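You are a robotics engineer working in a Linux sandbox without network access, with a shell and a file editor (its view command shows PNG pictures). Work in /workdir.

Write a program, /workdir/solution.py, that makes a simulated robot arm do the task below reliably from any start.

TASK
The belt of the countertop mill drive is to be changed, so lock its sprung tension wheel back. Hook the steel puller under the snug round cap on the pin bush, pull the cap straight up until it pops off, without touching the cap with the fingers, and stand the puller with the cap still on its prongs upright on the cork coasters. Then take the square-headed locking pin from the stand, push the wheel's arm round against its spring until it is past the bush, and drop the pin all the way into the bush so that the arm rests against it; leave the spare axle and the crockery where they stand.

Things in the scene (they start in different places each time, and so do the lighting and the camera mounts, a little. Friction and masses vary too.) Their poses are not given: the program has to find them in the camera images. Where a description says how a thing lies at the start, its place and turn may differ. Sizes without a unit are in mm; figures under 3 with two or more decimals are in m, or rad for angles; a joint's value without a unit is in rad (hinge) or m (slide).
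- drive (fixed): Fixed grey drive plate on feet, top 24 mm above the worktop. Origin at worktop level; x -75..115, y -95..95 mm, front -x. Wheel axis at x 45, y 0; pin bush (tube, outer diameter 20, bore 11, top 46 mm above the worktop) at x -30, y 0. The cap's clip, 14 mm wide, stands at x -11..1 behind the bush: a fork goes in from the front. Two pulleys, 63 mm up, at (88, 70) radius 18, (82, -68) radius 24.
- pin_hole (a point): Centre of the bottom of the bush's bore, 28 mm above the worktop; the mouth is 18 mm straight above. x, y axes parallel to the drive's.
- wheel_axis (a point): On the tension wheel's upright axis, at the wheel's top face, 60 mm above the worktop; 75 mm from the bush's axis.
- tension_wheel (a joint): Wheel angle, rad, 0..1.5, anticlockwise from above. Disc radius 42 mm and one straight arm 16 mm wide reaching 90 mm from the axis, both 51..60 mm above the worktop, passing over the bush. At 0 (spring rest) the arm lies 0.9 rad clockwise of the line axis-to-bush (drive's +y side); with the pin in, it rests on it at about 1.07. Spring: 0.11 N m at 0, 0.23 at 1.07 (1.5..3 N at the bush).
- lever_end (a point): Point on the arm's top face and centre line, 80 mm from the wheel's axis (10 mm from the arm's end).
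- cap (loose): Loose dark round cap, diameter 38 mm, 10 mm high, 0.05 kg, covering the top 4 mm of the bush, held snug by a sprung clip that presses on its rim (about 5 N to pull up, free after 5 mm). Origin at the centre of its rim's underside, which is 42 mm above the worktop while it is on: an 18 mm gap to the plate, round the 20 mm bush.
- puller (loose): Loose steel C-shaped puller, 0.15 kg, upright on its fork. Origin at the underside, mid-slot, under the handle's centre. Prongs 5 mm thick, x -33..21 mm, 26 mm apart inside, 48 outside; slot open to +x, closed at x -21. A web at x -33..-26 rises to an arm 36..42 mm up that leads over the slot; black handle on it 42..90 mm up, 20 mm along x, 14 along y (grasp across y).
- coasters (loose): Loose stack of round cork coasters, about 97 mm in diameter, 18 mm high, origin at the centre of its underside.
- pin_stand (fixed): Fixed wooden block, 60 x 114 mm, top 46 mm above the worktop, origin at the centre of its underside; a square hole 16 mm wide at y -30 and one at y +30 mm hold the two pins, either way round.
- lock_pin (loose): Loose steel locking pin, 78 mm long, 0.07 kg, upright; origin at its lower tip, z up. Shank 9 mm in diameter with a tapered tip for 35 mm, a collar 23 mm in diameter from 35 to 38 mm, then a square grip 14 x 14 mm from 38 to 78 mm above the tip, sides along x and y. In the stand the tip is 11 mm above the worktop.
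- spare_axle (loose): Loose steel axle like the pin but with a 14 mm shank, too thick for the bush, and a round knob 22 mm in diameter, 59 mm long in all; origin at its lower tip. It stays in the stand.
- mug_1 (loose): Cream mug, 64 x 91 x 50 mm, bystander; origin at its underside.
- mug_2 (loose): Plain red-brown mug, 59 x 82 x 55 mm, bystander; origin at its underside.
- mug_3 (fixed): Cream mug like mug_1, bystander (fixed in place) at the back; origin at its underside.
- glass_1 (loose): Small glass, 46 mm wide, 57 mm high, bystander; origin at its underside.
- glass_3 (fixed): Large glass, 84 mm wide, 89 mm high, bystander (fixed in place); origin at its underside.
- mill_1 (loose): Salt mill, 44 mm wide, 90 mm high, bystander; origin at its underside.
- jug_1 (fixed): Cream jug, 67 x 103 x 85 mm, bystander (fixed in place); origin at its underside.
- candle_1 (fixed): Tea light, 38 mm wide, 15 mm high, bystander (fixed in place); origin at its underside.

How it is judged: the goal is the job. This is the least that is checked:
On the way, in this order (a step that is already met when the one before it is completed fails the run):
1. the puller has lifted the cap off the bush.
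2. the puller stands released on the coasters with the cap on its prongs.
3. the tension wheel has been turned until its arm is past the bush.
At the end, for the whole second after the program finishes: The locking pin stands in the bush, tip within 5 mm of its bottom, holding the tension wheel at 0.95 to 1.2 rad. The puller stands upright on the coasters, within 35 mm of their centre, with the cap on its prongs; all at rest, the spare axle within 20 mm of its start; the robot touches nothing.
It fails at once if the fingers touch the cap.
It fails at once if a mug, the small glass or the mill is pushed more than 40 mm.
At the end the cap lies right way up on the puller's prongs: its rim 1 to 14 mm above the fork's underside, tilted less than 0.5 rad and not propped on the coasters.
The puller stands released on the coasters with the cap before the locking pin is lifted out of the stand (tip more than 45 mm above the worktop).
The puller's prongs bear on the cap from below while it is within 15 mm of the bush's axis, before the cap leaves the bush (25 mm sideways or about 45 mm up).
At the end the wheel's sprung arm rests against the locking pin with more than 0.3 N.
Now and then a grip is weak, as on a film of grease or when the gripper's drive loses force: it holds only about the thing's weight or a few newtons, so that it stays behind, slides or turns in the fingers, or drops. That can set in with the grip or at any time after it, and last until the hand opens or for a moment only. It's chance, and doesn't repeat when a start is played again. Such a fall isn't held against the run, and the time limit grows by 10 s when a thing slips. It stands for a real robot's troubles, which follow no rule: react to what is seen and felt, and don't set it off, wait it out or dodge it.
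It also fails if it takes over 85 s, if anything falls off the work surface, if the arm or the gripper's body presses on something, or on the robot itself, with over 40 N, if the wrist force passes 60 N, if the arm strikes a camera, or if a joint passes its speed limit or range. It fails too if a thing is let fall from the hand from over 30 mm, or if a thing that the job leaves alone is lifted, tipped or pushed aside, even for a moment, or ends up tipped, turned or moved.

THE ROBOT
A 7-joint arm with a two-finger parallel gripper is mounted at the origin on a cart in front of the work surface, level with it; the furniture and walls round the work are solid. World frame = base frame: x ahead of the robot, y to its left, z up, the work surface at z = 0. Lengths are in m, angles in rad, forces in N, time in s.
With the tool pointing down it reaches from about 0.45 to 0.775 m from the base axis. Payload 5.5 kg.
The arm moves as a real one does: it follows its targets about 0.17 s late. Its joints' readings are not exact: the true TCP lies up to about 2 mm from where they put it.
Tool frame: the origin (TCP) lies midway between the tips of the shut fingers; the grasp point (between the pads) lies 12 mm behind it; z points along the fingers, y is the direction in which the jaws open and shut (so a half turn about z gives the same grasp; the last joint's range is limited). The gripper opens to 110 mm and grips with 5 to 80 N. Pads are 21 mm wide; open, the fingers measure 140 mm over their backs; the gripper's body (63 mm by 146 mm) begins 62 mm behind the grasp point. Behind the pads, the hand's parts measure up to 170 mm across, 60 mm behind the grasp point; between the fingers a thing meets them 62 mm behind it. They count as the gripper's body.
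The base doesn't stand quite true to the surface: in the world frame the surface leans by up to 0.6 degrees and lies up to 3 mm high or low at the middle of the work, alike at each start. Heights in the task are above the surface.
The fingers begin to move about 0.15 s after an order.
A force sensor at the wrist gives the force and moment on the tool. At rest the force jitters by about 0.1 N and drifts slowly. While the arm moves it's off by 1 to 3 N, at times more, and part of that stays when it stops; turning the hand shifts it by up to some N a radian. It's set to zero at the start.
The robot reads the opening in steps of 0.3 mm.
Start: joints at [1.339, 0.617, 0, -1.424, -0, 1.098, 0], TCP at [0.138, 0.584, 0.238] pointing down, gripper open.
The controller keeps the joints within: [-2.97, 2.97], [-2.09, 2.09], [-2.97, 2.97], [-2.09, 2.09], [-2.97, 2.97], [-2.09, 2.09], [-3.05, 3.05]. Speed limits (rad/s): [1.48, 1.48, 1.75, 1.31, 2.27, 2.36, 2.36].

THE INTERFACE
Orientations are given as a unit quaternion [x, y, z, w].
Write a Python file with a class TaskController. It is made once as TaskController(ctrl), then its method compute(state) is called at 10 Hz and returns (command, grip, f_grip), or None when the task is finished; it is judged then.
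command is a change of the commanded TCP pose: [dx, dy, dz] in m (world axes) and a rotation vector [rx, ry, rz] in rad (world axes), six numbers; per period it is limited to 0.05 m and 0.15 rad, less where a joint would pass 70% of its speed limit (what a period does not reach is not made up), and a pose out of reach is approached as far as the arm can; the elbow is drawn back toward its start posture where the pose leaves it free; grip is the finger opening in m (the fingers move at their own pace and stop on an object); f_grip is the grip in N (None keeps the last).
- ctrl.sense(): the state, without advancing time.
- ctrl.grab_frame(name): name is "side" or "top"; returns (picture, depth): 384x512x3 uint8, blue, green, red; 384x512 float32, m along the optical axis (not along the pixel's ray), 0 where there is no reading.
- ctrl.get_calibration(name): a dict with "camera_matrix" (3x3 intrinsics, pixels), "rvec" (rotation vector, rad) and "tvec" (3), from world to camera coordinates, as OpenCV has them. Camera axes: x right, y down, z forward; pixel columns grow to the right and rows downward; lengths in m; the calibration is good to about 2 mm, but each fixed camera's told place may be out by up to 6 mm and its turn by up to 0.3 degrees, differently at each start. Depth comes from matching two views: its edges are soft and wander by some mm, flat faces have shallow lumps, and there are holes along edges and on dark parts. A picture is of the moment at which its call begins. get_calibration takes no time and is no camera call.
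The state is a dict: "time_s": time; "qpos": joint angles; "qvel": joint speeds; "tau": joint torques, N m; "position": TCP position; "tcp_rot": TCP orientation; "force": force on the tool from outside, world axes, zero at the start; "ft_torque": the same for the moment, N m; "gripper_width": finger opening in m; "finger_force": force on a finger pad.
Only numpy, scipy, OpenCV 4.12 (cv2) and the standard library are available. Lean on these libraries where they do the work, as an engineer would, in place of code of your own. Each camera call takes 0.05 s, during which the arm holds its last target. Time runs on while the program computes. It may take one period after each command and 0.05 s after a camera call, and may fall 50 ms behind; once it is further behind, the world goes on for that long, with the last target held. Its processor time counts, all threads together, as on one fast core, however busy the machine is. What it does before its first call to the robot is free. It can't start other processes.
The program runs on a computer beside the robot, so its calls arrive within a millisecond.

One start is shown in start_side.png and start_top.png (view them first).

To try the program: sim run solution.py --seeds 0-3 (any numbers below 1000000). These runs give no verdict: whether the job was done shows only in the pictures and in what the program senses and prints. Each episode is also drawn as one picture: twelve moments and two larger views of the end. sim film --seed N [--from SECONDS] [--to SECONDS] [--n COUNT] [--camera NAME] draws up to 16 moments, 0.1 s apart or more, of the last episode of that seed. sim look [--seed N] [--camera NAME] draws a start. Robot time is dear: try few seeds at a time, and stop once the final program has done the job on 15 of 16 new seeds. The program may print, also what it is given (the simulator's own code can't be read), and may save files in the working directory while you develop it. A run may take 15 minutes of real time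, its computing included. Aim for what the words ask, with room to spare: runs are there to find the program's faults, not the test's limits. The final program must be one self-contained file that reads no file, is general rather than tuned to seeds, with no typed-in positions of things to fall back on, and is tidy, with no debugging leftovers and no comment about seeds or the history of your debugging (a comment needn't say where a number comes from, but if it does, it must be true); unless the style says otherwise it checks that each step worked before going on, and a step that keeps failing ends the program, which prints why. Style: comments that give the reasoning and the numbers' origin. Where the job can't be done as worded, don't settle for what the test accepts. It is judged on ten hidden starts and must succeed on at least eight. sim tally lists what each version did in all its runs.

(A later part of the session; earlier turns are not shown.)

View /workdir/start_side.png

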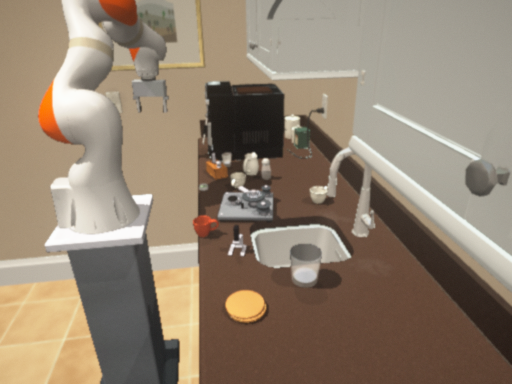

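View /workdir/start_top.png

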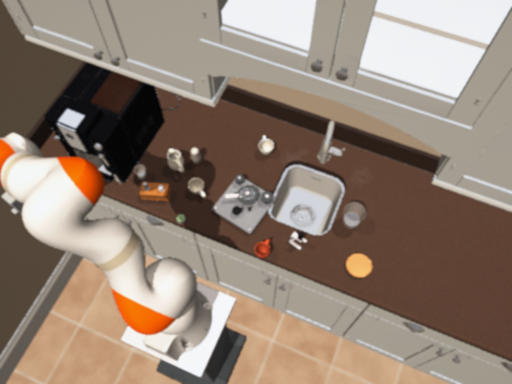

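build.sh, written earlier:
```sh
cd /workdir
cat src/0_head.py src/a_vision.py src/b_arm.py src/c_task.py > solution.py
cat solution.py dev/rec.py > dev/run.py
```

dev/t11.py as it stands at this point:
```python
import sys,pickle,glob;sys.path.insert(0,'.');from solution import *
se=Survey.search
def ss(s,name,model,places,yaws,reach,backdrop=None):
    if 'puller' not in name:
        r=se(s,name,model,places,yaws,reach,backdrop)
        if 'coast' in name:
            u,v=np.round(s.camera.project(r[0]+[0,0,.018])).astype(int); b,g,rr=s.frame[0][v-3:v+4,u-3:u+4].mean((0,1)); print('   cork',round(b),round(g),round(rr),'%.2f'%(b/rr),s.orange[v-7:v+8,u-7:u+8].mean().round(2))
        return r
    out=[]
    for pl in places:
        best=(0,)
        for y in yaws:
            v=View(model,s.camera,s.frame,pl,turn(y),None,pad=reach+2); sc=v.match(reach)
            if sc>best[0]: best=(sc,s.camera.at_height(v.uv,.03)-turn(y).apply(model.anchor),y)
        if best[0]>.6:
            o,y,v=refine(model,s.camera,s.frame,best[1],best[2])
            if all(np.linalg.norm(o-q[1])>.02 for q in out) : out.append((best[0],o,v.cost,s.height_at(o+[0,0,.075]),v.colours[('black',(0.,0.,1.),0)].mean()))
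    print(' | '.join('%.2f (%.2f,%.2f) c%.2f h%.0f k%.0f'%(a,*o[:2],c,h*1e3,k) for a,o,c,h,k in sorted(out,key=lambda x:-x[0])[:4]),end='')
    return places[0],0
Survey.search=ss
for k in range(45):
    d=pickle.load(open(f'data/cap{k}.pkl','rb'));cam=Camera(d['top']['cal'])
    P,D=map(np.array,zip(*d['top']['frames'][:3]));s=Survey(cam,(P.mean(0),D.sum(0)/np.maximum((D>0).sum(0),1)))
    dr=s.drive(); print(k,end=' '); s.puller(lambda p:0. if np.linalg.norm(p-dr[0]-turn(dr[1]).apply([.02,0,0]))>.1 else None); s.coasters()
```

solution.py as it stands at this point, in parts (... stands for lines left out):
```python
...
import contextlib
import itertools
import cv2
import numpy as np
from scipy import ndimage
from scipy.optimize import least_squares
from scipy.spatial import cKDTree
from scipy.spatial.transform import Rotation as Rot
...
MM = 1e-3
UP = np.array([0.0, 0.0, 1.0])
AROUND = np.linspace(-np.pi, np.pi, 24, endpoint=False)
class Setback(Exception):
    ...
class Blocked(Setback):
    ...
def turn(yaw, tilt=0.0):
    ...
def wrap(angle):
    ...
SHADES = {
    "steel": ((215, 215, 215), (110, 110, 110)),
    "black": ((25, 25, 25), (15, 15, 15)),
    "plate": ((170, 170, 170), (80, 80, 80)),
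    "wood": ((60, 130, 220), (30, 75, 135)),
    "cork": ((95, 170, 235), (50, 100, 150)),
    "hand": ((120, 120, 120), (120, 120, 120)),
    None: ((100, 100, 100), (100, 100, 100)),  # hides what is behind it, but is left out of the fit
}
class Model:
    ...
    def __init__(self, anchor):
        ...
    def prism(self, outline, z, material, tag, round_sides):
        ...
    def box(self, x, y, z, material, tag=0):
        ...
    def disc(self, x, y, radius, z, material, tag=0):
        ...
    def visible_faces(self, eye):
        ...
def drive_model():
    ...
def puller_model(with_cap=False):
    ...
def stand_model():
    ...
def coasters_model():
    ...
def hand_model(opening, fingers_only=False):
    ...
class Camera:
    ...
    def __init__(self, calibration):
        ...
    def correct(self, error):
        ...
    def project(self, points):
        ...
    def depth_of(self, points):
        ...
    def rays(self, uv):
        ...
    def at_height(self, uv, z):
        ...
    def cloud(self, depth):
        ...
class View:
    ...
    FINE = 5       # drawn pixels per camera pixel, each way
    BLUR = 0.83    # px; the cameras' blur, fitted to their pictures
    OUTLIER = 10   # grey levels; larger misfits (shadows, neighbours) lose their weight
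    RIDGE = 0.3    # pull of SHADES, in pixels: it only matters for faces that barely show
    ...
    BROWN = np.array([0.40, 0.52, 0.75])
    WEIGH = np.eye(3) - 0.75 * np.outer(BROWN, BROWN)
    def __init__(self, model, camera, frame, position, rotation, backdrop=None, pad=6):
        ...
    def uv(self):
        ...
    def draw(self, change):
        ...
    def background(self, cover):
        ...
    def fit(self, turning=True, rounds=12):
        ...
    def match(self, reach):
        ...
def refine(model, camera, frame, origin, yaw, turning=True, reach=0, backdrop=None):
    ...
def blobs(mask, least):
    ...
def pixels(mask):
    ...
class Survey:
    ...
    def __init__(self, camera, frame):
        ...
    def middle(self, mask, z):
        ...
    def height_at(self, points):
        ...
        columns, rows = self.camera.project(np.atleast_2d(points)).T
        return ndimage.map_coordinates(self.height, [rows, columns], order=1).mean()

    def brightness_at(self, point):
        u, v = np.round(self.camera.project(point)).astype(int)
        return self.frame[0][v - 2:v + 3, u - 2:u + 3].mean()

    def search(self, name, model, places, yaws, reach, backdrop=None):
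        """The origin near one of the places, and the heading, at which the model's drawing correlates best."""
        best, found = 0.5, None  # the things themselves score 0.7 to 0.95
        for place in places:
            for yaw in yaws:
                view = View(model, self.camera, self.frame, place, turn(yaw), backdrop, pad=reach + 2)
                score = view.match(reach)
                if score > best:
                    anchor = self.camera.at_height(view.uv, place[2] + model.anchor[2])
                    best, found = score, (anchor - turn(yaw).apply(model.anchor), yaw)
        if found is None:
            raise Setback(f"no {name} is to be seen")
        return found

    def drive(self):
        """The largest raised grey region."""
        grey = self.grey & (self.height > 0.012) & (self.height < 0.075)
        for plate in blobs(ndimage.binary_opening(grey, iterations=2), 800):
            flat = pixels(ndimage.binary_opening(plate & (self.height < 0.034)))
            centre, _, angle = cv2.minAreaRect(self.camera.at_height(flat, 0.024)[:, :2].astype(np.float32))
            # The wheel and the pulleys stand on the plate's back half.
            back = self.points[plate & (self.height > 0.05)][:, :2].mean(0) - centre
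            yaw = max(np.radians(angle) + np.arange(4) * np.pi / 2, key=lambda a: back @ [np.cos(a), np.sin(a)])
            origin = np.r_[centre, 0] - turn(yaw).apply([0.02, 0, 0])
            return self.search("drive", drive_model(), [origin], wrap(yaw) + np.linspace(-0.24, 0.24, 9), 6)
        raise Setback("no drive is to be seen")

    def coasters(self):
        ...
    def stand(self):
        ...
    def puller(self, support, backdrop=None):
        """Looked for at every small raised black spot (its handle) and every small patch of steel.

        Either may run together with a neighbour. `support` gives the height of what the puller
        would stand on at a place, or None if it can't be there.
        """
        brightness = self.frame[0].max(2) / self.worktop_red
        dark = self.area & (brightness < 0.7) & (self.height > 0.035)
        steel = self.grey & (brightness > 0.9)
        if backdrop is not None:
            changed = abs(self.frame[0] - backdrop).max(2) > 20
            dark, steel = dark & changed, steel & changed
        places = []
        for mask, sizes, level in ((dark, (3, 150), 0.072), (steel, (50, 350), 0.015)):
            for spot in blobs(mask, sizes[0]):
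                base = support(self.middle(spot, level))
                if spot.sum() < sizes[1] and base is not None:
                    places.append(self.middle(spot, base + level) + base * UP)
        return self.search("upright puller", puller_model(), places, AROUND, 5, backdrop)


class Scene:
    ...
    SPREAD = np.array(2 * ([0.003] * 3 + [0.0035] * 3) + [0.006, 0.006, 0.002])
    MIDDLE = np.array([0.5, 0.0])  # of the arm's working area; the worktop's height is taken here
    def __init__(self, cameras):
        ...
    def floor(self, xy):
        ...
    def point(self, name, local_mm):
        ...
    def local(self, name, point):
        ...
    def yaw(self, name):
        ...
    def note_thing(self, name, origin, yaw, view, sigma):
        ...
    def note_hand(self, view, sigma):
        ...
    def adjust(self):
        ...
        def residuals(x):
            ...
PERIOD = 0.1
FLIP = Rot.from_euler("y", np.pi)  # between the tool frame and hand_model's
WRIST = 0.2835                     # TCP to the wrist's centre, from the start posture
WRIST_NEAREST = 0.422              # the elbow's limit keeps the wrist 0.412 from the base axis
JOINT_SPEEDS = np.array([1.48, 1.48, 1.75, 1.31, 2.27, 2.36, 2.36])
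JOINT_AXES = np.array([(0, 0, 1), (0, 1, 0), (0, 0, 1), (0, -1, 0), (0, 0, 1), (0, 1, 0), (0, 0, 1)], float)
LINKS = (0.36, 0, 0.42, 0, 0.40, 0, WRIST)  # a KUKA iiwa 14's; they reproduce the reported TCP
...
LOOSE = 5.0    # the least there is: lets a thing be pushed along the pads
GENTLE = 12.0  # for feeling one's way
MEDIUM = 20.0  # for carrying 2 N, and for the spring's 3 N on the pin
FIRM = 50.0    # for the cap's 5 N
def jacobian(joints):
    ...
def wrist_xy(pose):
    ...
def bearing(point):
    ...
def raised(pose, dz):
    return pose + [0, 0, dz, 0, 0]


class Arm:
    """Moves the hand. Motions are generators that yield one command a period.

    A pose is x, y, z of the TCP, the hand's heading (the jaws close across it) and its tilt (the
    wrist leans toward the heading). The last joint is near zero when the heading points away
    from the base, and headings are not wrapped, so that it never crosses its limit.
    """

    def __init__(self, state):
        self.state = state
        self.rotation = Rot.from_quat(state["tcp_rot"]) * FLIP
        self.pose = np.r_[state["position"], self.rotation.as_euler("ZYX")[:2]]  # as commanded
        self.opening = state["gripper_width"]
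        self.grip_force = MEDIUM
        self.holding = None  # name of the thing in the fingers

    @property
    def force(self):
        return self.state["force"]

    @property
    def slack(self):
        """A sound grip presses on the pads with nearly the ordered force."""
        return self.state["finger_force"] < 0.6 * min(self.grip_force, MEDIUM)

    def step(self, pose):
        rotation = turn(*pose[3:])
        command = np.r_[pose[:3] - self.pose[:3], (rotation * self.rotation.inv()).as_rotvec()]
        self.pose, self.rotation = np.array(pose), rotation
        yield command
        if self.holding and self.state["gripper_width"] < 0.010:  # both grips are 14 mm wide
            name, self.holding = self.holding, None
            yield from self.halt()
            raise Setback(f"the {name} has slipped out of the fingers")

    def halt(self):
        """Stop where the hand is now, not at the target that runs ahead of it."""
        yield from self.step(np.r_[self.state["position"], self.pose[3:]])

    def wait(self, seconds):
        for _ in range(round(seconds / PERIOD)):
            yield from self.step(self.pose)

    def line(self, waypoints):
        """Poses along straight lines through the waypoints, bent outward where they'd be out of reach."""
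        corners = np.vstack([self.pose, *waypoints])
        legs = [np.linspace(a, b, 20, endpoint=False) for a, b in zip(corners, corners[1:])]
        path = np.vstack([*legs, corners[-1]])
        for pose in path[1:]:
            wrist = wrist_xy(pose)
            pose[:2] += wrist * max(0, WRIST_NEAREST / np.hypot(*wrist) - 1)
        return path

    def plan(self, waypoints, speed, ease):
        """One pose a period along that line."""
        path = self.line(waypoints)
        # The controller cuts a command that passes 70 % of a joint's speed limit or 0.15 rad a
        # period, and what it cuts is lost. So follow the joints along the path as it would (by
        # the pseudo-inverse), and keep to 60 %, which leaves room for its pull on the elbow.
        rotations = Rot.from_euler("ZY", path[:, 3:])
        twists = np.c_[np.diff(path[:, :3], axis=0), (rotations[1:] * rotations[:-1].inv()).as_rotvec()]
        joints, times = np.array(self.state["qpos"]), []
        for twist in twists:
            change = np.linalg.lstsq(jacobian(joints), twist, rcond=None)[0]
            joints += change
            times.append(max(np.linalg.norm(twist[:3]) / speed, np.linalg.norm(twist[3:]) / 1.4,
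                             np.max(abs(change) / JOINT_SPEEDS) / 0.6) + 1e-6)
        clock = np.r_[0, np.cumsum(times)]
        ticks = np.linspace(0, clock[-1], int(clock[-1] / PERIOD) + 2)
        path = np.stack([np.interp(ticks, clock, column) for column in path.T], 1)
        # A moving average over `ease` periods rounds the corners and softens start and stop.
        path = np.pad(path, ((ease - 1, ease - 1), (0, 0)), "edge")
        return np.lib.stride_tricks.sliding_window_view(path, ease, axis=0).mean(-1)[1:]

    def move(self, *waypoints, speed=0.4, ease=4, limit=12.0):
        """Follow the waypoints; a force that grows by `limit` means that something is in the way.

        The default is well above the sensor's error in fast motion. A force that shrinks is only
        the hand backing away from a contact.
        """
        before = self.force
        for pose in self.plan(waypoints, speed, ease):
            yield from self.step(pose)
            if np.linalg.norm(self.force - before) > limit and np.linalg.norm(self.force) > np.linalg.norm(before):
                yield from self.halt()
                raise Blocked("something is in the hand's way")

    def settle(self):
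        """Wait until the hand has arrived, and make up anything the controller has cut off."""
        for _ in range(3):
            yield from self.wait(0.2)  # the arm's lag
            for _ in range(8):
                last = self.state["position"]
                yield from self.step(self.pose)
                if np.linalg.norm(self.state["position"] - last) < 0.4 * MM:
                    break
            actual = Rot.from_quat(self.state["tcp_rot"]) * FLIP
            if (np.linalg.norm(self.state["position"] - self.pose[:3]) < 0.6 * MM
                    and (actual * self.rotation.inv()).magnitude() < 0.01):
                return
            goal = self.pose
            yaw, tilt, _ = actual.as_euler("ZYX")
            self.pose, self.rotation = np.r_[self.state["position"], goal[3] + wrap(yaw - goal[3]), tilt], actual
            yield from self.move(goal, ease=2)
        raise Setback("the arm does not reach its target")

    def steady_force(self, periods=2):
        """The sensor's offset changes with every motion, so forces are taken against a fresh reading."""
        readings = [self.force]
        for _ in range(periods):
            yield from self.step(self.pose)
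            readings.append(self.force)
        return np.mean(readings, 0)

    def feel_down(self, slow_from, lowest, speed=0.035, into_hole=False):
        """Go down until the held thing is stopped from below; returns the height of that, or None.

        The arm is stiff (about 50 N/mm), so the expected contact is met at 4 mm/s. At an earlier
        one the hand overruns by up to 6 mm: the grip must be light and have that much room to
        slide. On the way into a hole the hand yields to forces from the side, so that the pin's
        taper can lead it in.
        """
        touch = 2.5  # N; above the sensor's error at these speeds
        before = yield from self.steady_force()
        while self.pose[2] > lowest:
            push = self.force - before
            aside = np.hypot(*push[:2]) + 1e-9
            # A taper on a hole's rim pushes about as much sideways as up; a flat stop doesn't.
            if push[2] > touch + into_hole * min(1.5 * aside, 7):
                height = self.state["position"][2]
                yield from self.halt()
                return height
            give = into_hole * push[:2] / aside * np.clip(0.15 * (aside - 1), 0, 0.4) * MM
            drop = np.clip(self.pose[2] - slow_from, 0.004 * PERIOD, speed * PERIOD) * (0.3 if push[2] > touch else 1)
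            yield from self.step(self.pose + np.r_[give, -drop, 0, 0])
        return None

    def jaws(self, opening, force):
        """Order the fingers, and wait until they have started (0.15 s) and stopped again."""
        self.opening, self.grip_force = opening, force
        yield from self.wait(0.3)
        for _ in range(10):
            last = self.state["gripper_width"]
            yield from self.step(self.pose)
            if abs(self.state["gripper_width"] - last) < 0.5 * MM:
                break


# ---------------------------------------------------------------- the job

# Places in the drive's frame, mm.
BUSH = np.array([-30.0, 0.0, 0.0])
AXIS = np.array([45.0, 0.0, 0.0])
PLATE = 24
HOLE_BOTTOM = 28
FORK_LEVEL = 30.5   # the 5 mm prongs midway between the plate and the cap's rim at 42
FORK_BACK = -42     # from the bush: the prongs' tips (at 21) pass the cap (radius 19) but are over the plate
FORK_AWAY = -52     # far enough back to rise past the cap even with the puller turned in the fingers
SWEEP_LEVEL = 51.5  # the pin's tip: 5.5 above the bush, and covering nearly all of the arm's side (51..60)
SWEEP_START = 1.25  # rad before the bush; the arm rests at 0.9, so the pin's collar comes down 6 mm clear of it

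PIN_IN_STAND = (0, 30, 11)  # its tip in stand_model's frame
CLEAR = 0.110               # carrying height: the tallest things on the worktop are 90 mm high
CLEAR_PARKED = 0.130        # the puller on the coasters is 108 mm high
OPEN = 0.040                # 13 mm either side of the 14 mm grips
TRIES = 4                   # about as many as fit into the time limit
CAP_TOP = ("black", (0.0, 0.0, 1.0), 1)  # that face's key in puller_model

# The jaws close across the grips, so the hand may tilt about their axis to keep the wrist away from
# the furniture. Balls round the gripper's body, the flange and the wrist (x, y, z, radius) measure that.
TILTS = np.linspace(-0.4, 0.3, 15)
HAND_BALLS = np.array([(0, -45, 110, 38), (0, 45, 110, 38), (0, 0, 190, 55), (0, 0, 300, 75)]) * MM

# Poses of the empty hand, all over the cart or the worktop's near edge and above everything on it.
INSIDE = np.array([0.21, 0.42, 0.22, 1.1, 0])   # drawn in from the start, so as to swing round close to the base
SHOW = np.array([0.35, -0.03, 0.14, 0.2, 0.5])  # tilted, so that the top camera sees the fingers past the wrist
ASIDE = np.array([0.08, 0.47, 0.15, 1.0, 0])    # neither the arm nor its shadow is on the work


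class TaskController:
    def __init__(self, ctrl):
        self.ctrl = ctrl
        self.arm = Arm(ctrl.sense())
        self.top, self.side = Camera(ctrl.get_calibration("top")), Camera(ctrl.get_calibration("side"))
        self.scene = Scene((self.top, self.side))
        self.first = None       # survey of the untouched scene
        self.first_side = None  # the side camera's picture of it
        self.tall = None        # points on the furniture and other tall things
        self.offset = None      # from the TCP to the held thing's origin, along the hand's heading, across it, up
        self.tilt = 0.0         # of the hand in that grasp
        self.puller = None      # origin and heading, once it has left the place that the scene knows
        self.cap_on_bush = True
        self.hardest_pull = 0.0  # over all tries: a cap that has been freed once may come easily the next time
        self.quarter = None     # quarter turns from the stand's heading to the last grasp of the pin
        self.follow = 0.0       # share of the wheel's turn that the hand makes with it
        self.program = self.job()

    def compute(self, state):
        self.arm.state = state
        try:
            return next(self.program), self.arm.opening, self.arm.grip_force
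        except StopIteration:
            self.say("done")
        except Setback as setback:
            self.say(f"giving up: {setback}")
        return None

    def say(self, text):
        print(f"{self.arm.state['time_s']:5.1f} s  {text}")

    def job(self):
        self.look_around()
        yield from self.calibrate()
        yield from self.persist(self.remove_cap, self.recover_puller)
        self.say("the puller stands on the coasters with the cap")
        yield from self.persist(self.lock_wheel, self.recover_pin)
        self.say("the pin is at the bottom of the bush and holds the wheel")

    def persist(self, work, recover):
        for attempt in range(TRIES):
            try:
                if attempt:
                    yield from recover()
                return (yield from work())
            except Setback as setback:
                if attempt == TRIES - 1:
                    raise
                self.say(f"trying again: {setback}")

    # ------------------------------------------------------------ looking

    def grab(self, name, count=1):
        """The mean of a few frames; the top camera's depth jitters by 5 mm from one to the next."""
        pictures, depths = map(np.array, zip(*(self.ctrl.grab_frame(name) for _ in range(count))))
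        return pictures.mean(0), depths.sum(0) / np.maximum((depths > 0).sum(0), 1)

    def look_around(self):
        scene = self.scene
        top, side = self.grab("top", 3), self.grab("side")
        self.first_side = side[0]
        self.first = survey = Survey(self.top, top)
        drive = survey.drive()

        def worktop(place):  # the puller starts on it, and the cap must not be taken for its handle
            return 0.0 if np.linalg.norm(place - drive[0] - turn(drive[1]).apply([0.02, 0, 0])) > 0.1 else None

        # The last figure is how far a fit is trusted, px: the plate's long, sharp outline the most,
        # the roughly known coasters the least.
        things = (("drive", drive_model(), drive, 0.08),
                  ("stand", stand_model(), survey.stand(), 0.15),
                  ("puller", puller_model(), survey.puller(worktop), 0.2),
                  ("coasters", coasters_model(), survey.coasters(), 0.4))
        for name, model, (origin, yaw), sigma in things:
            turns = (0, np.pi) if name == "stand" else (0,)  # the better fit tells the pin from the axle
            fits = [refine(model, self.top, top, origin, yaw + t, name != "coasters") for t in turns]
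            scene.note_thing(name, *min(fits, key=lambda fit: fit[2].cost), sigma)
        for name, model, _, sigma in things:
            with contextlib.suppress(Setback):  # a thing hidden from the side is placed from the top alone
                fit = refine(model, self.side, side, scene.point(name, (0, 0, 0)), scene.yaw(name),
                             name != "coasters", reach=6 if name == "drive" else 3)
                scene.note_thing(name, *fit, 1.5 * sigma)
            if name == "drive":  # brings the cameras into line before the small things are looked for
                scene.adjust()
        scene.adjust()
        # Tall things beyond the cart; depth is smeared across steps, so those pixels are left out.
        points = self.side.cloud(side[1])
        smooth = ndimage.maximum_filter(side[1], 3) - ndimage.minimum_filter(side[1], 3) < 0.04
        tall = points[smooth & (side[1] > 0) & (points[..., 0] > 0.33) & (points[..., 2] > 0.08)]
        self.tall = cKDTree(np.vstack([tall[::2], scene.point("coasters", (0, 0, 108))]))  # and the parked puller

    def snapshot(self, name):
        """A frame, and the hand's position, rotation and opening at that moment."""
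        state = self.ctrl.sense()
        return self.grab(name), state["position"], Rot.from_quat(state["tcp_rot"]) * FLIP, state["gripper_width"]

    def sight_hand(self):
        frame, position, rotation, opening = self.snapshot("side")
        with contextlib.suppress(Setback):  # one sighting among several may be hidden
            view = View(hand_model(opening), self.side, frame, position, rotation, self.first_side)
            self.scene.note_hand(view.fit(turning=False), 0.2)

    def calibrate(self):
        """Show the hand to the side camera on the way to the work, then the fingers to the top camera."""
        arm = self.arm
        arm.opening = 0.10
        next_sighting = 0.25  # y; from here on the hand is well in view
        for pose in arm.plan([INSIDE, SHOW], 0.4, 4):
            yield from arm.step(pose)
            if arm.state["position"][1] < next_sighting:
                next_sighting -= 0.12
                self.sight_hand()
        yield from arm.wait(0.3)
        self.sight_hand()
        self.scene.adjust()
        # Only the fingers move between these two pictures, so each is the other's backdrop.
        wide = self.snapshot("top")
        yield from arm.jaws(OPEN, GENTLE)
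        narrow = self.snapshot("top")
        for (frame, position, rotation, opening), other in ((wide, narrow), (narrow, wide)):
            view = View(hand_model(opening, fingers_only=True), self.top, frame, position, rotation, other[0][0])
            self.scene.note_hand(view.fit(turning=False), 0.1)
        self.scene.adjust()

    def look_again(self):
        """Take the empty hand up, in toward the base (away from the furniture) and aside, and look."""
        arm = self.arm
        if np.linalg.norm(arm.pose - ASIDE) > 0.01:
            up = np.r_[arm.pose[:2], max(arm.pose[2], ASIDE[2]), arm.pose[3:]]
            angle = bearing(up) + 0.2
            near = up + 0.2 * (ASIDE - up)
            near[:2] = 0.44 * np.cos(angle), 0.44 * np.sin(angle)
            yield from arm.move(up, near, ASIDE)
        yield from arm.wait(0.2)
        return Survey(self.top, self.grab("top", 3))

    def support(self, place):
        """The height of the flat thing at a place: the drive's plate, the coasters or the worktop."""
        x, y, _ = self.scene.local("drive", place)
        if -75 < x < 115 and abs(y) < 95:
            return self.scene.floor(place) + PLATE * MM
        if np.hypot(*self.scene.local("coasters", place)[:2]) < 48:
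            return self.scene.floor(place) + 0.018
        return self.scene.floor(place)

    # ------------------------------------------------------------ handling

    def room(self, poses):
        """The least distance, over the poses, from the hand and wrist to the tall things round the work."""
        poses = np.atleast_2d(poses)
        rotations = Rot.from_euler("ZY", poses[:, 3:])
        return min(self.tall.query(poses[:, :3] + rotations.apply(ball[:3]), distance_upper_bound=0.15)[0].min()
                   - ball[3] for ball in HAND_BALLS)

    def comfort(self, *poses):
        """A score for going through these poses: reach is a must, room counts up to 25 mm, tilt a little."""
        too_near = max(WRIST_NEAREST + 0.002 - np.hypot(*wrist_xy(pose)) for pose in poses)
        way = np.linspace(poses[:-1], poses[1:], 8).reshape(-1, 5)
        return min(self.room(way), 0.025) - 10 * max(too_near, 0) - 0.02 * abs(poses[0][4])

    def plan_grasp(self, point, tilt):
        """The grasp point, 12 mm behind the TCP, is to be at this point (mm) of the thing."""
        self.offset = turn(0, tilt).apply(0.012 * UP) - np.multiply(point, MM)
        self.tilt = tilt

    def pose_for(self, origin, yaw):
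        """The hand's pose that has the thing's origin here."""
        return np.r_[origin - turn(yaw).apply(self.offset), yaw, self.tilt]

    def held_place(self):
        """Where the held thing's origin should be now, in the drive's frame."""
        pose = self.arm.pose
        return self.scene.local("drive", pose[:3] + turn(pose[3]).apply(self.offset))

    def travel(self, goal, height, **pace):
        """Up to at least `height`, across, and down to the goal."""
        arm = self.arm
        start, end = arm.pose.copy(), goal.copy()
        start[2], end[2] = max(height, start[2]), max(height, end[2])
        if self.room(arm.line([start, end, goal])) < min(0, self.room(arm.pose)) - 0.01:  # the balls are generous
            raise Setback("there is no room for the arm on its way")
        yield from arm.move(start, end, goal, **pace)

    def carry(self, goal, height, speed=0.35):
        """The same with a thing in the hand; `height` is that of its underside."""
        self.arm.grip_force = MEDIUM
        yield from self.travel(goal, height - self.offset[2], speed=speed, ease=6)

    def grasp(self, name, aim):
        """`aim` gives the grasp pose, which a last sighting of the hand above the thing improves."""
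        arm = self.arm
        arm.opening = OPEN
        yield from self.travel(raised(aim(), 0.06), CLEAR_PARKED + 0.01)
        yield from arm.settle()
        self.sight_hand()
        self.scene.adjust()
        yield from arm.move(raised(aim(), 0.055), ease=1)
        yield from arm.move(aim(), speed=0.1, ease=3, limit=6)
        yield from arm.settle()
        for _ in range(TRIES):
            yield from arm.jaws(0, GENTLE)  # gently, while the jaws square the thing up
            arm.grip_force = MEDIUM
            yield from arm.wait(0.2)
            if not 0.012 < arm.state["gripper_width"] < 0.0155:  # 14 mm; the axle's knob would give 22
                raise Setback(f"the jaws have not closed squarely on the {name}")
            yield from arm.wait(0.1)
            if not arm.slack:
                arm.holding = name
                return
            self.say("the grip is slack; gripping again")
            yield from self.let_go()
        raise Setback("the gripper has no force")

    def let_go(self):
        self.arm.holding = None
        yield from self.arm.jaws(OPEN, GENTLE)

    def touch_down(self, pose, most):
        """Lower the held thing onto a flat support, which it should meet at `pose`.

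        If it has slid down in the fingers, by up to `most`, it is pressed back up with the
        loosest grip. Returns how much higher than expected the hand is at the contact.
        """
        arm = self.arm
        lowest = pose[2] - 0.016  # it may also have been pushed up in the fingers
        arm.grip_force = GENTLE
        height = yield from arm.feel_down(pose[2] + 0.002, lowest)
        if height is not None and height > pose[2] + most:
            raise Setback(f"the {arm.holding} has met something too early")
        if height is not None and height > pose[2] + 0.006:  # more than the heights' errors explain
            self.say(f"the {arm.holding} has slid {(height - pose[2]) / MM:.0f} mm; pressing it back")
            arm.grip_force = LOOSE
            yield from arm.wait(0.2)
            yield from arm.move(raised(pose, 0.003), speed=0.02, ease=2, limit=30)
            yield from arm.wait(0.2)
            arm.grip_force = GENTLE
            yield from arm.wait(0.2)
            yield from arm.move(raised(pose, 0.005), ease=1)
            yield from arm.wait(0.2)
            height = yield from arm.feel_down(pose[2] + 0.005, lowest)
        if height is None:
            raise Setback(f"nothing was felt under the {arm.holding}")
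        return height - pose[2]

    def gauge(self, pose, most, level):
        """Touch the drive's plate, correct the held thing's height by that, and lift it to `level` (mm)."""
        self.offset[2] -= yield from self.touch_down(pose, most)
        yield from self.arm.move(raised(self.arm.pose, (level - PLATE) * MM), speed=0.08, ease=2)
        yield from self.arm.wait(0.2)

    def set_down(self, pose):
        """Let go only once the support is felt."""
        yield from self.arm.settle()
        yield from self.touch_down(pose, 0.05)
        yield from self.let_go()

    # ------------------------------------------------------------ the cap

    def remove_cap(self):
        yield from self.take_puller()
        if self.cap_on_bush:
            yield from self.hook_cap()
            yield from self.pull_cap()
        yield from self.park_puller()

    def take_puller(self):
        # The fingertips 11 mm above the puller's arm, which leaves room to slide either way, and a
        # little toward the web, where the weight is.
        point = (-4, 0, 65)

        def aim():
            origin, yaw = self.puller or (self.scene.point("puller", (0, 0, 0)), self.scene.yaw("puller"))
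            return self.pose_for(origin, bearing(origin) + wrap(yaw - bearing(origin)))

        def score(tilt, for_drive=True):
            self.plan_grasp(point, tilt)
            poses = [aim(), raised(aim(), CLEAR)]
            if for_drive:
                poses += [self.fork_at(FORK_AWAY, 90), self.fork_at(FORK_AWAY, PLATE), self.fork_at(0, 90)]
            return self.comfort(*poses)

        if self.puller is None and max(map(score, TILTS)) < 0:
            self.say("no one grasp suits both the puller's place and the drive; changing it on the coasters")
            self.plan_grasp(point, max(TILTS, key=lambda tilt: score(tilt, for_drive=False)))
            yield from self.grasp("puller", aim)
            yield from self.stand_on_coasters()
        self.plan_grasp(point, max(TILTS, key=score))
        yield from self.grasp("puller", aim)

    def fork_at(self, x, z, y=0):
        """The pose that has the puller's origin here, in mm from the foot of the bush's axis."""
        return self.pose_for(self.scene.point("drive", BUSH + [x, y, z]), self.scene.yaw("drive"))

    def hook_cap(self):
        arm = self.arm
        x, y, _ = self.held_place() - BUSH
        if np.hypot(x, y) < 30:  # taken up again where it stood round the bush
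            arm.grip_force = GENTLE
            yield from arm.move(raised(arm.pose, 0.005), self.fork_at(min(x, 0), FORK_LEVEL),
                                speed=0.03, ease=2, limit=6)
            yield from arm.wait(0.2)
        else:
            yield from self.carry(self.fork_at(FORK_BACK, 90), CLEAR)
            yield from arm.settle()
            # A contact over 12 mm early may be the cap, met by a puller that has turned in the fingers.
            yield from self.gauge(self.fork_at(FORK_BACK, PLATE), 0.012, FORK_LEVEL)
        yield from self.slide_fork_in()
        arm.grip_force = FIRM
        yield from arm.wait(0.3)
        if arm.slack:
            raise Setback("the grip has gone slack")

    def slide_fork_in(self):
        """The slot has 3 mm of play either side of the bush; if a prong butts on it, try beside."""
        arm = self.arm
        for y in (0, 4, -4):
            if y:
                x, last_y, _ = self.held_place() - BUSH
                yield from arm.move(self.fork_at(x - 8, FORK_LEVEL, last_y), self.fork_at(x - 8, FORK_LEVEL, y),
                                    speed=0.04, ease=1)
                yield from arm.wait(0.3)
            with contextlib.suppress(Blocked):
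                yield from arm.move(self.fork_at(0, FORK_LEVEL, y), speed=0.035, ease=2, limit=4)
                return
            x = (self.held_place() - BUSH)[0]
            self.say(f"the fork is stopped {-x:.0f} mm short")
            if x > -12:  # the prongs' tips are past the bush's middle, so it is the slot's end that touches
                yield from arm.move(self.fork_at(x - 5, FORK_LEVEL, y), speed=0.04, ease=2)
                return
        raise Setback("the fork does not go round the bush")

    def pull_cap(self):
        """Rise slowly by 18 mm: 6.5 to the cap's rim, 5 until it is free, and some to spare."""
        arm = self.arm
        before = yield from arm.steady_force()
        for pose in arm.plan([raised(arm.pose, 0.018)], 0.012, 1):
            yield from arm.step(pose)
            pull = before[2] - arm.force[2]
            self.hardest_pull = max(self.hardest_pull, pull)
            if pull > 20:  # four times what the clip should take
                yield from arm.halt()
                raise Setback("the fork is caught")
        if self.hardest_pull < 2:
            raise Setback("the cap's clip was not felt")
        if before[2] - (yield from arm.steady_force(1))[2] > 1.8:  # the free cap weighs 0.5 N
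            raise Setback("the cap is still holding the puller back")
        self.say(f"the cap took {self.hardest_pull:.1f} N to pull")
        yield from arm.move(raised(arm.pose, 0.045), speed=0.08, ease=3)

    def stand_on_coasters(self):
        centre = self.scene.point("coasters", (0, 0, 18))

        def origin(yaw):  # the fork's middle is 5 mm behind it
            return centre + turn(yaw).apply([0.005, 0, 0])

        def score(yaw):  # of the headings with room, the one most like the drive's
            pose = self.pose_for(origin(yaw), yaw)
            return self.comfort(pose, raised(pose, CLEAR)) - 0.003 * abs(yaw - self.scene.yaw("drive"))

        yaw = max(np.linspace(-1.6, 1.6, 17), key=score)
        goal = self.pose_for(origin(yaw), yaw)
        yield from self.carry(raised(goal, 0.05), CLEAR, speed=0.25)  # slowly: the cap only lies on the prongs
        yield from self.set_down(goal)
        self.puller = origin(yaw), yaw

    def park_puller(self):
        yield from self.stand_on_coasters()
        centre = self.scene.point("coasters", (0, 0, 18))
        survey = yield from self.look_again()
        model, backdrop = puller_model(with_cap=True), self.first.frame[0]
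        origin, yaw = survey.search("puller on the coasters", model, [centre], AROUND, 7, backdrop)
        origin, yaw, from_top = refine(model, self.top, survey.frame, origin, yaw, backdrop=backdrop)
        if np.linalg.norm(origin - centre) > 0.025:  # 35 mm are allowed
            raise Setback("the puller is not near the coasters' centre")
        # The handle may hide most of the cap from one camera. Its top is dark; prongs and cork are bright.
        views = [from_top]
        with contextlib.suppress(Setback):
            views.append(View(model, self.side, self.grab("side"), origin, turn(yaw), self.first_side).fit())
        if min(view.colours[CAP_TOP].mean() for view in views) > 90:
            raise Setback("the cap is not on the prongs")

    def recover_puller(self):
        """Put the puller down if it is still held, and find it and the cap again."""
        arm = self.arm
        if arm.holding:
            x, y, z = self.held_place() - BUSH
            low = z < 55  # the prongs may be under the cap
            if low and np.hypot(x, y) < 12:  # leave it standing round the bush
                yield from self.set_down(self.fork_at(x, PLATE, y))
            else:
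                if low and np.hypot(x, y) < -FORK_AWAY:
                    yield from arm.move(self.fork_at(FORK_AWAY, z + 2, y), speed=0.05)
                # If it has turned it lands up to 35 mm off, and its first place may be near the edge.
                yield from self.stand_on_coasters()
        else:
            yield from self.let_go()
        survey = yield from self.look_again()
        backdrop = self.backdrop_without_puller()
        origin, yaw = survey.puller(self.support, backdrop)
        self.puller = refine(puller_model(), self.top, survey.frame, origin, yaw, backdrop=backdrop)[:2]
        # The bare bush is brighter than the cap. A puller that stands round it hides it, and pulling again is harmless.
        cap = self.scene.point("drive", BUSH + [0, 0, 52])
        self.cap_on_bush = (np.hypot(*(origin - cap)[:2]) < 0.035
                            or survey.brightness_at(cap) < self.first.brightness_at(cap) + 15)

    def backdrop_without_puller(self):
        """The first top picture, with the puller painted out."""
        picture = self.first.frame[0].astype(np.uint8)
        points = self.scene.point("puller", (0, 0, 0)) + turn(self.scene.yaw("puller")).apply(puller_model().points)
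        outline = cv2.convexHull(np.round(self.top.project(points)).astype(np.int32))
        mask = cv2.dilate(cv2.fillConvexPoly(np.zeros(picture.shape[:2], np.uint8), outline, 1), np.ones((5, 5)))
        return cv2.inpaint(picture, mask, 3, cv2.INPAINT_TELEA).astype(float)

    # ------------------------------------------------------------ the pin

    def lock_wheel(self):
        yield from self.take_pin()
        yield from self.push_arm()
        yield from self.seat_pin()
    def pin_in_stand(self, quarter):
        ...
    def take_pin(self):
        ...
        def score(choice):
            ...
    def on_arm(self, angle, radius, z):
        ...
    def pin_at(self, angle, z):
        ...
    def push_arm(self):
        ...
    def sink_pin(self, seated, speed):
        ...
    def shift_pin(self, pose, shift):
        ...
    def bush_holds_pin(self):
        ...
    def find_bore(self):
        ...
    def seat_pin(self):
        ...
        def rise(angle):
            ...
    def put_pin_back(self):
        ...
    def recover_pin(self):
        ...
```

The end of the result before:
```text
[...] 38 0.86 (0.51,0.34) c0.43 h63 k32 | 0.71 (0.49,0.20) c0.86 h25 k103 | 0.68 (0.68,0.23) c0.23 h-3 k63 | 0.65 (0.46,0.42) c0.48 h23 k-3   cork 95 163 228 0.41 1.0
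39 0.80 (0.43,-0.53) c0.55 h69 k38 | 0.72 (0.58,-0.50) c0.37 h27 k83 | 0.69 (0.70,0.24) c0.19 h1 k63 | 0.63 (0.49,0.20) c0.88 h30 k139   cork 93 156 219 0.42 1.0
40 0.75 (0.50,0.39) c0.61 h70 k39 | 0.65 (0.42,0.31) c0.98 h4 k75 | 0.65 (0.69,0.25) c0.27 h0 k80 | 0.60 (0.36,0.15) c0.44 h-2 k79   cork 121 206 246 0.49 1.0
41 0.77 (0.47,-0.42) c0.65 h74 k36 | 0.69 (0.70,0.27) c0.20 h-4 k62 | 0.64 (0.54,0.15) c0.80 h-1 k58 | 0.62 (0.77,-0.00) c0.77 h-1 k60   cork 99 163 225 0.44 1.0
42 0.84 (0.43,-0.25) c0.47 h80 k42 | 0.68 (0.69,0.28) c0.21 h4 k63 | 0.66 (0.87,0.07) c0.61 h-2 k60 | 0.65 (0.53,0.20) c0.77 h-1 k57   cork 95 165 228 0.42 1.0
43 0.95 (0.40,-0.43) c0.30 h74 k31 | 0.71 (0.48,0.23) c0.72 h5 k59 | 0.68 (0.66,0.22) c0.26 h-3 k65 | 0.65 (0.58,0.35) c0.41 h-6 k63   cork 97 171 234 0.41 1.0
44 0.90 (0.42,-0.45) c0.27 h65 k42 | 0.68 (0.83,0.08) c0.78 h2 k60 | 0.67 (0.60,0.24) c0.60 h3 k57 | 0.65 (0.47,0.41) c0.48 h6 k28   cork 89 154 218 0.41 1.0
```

```bash
cd /workdir
python3 - <<'EOF'
p='src/a_vision.py'; s=open(p).read()
old=s[s.index("    def search(self"):s.index("    def drive(self")]
s=s.replace(old,'''    def outline(self, model, origin, yaw):
        """A mask of the pixels that the model would cover, hollows included."""
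        corners = np.round(self.camera.project(origin + turn(yaw).apply(model.points))).astype(np.int32)
        return cv2.fillConvexPoly(np.zeros(self.height.shape, np.uint8), cv2.convexHull(corners), 1) > 0

    def search(self, name, model, places, yaws, reach, backdrop=None, plausible=lambda origin, yaw: True):
        """The origin near one of the places, and the heading, at which the model's drawing correlates best."""
        best, found = 0.45, None  # the things themselves score 0.6 (half in shadow) to 0.99
        for place in places:
            for yaw in yaws:
                view = View(model, self.camera, self.frame, place, turn(yaw), backdrop, pad=reach + 2)
                score = view.match(reach)
                origin = self.camera.at_height(view.uv, place[2] + model.anchor[2]) - turn(yaw).apply(model.anchor)
                if score > best and plausible(origin, yaw):
                    best, found = score, (origin, yaw)
        if found is None:
            raise Setback(f"no {name} is to be seen")
        return found

''')
s=s.replace('''        return self.search("upright puller", puller_model(), places, AROUND, 5, backdrop)
''','''        model = puller_model()

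        def plausible(origin, yaw):  # mere edges of light and dark score up to 0.7
            covered = self.outline(model, origin, yaw)
            return steel[covered].mean() > 0.25 and self.height[covered & self.area].max(initial=0) > origin[2] + 0.05

        return self.search("upright puller", model, places, AROUND, 5, backdrop, plausible)
''')
s=s.replace('''        if backdrop is not None:
            changed = abs(self.frame[0] - backdrop).max(2) > 20
            dark, steel = dark & changed, steel & changed
''','''        changed = True if backdrop is None else abs(self.frame[0] - backdrop).max(2) > 20
''').replace("for spot in blobs(mask, sizes[0]):","for spot in blobs(mask & changed, sizes[0]):")
open(p,'w').write(s)
p='src/c_task.py'; s=open(p).read()
old=s[s.index('''        picture = self.first.frame[0].astype(np.uint8)'''):s.index("    # ------------------------------------------------------------ the pin")]
s=s.replace(old,'''        mask = self.first.outline(puller_model(), self.scene.point("puller", (0, 0, 0)), self.scene.yaw("puller"))
        mask = cv2.dilate(mask.astype(np.uint8), np.ones((5, 5)))
        return cv2.inpaint(self.first.frame[0].astype(np.uint8), mask, 3, cv2.INPAINT_TELEA).astype(float)

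''')
open(p,'w').write(s)
EOF
sh dev/build.sh; python3 -m pyflakes solution.py
cat > dev/t11.py <<'EOF'
import sys,pickle,glob;sys.path.insert(0,'.');from solution import *
se=Survey.search
def ss(s,name,model,places,yaws,reach,backdrop=None,plausible=None):
    if 'puller' not in name: return se(s,name,model,places,yaws,reach,backdrop)
    out=[];steel=s.grey&(s.frame[0].max(2)/s.worktop_red>.9)
    for pl in places:
        for y in yaws:
            v=View(model,s.camera,s.frame,pl,turn(y),None,pad=reach+2); sc=v.match(reach); o=s.camera.at_height(v.uv,.03)-turn(y).apply(model.anchor)
            if sc>.5 and plausible(o,y): c=s.outline(model,o,y); out.append((sc,o,steel[c].mean(),s.height[c&s.area].max()))
    out.sort(key=lambda x:-x[0]); keep=[]
    for q in out:
        if all(np.linalg.norm(q[1]-k[1])>.05 for k in keep): keep.append(q)
    print(' | '.join('%.2f (%.2f,%.2f) s%.2f h%.0f'%(a,*o[:2],c,h*1e3) for a,o,c,h in keep[:3]))
Survey.search=ss
for k in range(45):
    d=pickle.load(open(f'data/cap{k}.pkl','rb'));cam=Camera(d['top']['cal'])
    P,D=map(np.array,zip(*d['top']['frames'][:3]));s=Survey(cam,(P.mean(0),D.sum(0)/np.maximum((D>0).sum(0),1)))
    dr=s.drive(); print(k,end=' '); s.puller(lambda p:0. if np.linalg.norm(p-dr[0]-turn(dr[1]).apply([.02,0,0]))>.1 else None)
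EOF
python3 dev/t11.py
```

```text
0 0.86 (0.40,0.29) s0.66 h74 | 0.70 (0.49,0.45) s0.49 h101 | 0.69 (0.64,0.24) s0.42 h86
1 0.92 (0.50,-0.44) s0.60 h81 | 0.71 (0.49,0.45) s0.54 h85 | 0.69 (0.63,0.28) s0.44 h87
2 0.94 (0.42,0.22) s0.60 h81 | 0.70 (0.68,0.24) s0.42 h92 | 0.51 (0.46,0.63) s0.31 h152
3 0.81 (0.41,-0.34) s0.68 h82 | 0.69 (0.69,0.28) s0.41 h85 | 0.65 (0.53,0.44) s0.43 h81
4 0.93 (0.37,-0.40) s0.75 h76 | 0.66 (0.68,0.25) s0.42 h87
5 0.76 (0.44,-0.25) s0.70 h77 | 0.72 (0.49,0.45) s0.47 h99 | 0.65 (0.69,0.25) s0.38 h85
6 0.88 (0.42,-0.38) s0.64 h84 | 0.71 (0.51,0.44) s0.40 h97 | 0.67 (0.69,0.25) s0.39 h90
7 0.94 (0.44,0.24) s0.60 h78 | 0.68 (0.70,0.28) s0.45 h85 | 0.64 (0.50,0.43) s0.47 h71
8 0.94 (0.40,0.30) s0.55 h81 | 0.66 (0.54,0.31) s0.95 h78 | 0.65 (0.64,0.37) s0.33 h85
9 0.92 (0.44,-0.46) s0.69 h83 | 0.69 (0.68,0.27) s0.44 h92 | 0.61 (0.59,0.34) s0.88 h75
10 0.89 (0.53,-0.46) s0.71 h80 | 0.68 (0.69,0.27) s0.29 h87
11 0.90 (0.55,-0.44) s0.64 h77 | 0.70 (0.46,0.44) s0.50 h93 | 0.68 (0.62,0.25) s0.43 h82
12 0.89 (0.41,-0.33) s0.79 h79 | 0.71 (0.50,0.45) s0.51 h86 | 0.69 (0.70,0.26) s0.43 h86
13 0.94 (0.51,-0.49) s0.68 h79 | 0.72 (0.44,0.46) s0.44 h110 | 0.70 (0.71,0.27) s0.38 h90
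14 0.87 (0.42,0.35) s0.66 h78 | 0.68 (0.67,0.24) s0.40 h89 | 0.57 (0.51,0.42) s0.36 h53
15 0.89 (0.41,-0.24) s0.77 h67 | 0.68 (0.71,0.25) s0.45 h93 | 0.64 (0.48,0.43) s0.53 h54
16 0.89 (0.50,0.24) s0.74 h81 | 0.67 (0.71,0.26) s0.45 h93
17 0.85 (0.42,-0.30) s0.69 h80 | 0.68 (0.70,0.25) s0.37 h88 | 0.61 (0.44,0.41) s0.45 h50
18 0.77 (0.45,-0.28) s0.70 h76 | 0.70 (0.68,0.26) s0.41 h89 | 0.69 (0.45,0.45) s0.29 h84
19 0.90 (0.48,0.24) s0.57 h78 | 0.69 (0.68,0.28) s0.33 h82 | 0.66 (0.52,0.43) s0.25 h71
20 0.96 (0.51,-0.46) s0.67 h80 | 0.71 (0.49,0.45) s0.47 h89 | 0.68 (0.68,0.27) s0.38 h87
21 0.86 (0.44,-0.49) s0.76 h86 | 0.69 (0.68,0.24) s0.47 h86 | 0.68 (0.50,0.44) s0.54 h61
22 0.83 (0.40,-0.35) s0.55 h75 | 0.66 (0.70,0.26) s0.30 h86
23 0.92 (0.44,0.40) s0.71 h71 | 0.69 (0.67,0.27) s0.47 h87 | 0.55 (0.47,0.63) s0.37 h157
24 0.95 (0.44,-0.40) s0.68 h78 | 0.69 (0.48,0.44) s0.49 h85 | 0.68 (0.67,0.23) s0.41 h80
25 0.90 (0.50,0.29) s0.61 h85 | 0.72 (0.46,0.45) s0.52 h99 | 0.67 (0.68,0.23) s0.44 h91
26 0.80 (0.41,-0.48) s0.77 h79 | 0.68 (0.69,0.28) s0.52 h86
27 0.93 (0.39,-0.41) s0.68 h81 | 0.68 (0.69,0.25) s0.43 h84
28 0.92 (0.42,-0.27) s0.79 h75 | 0.69 (0.72,0.24) s0.47 h91
29 0.90 (0.46,0.21) s0.61 h79 | 0.69 (0.67,0.39) s0.36 h85 | 0.66 (0.44,0.43) s0.31 h52
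30 0.79 (0.38,-0.29) s0.79 h88 | 0.69 (0.56,-0.53) s0.89 h70 | 0.68 (0.44,0.45) s0.36 h89
31 0.93 (0.42,-0.50) s0.71 h80 | 0.70 (0.49,0.45) s0.54 h112 | 0.67 (0.65,0.23) s0.50 h93
32 0.93 (0.39,0.28) s0.57 h87 | 0.66 (0.73,0.25) s0.36 h85
33 0.88 (0.39,0.42) s0.56 h82 | 0.71 (0.61,0.40) s0.53 h75 | 0.64 (0.69,0.25) s0.26 h87
34 0.94 (0.38,-0.27) s0.75 h77 | 0.69 (0.40,0.33) s0.80 h51 | 0.67 (0.68,0.26) s0.40 h84
35 0.95 (0.39,-0.36) s0.73 h79 | 0.73 (0.50,0.45) s0.48 h87 | 0.68 (0.69,0.26) s0.32 h86
36 0.92 (0.45,-0.53) s0.64 h84 | 0.66 (0.67,0.23) s0.36 h89 | 0.65 (0.55,-0.50) s0.90 h62
37 0.95 (0.43,-0.34) s0.68 h80 | 0.70 (0.49,0.45) s0.49 h97 | 0.67 (0.66,0.25) s0.44 h91
38 0.86 (0.52,0.34) s0.60 h74 | 0.68 (0.68,0.23) s0.40 h88 | 0.65 (0.46,0.42) s0.48 h57
39 0.80 (0.43,-0.53) s0.58 h74 | 0.72 (0.58,-0.50) s0.74 h74 | 0.69 (0.70,0.24) s0.32 h88
40 0.75 (0.50,0.39) s0.63 h72 | 0.65 (0.70,0.25) s0.32 h89
41 0.77 (0.47,-0.41) s0.67 h79 | 0.69 (0.70,0.27) s0.35 h80 | 0.61 (0.56,0.29) s0.49 h55
42 0.87 (0.43,-0.25) s0.73 h84 | 0.68 (0.70,0.29) s0.40 h97 | 0.64 (0.62,0.43) s0.53 h57
43 0.95 (0.40,-0.43) s0.68 h75 | 0.68 (0.67,0.22) s0.47 h89
44 0.90 (0.42,-0.45) s0.62 h74 | 0.65 (0.47,0.42) s0.39 h51 | 0.61 (0.59,0.36) s0.86 h72
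```

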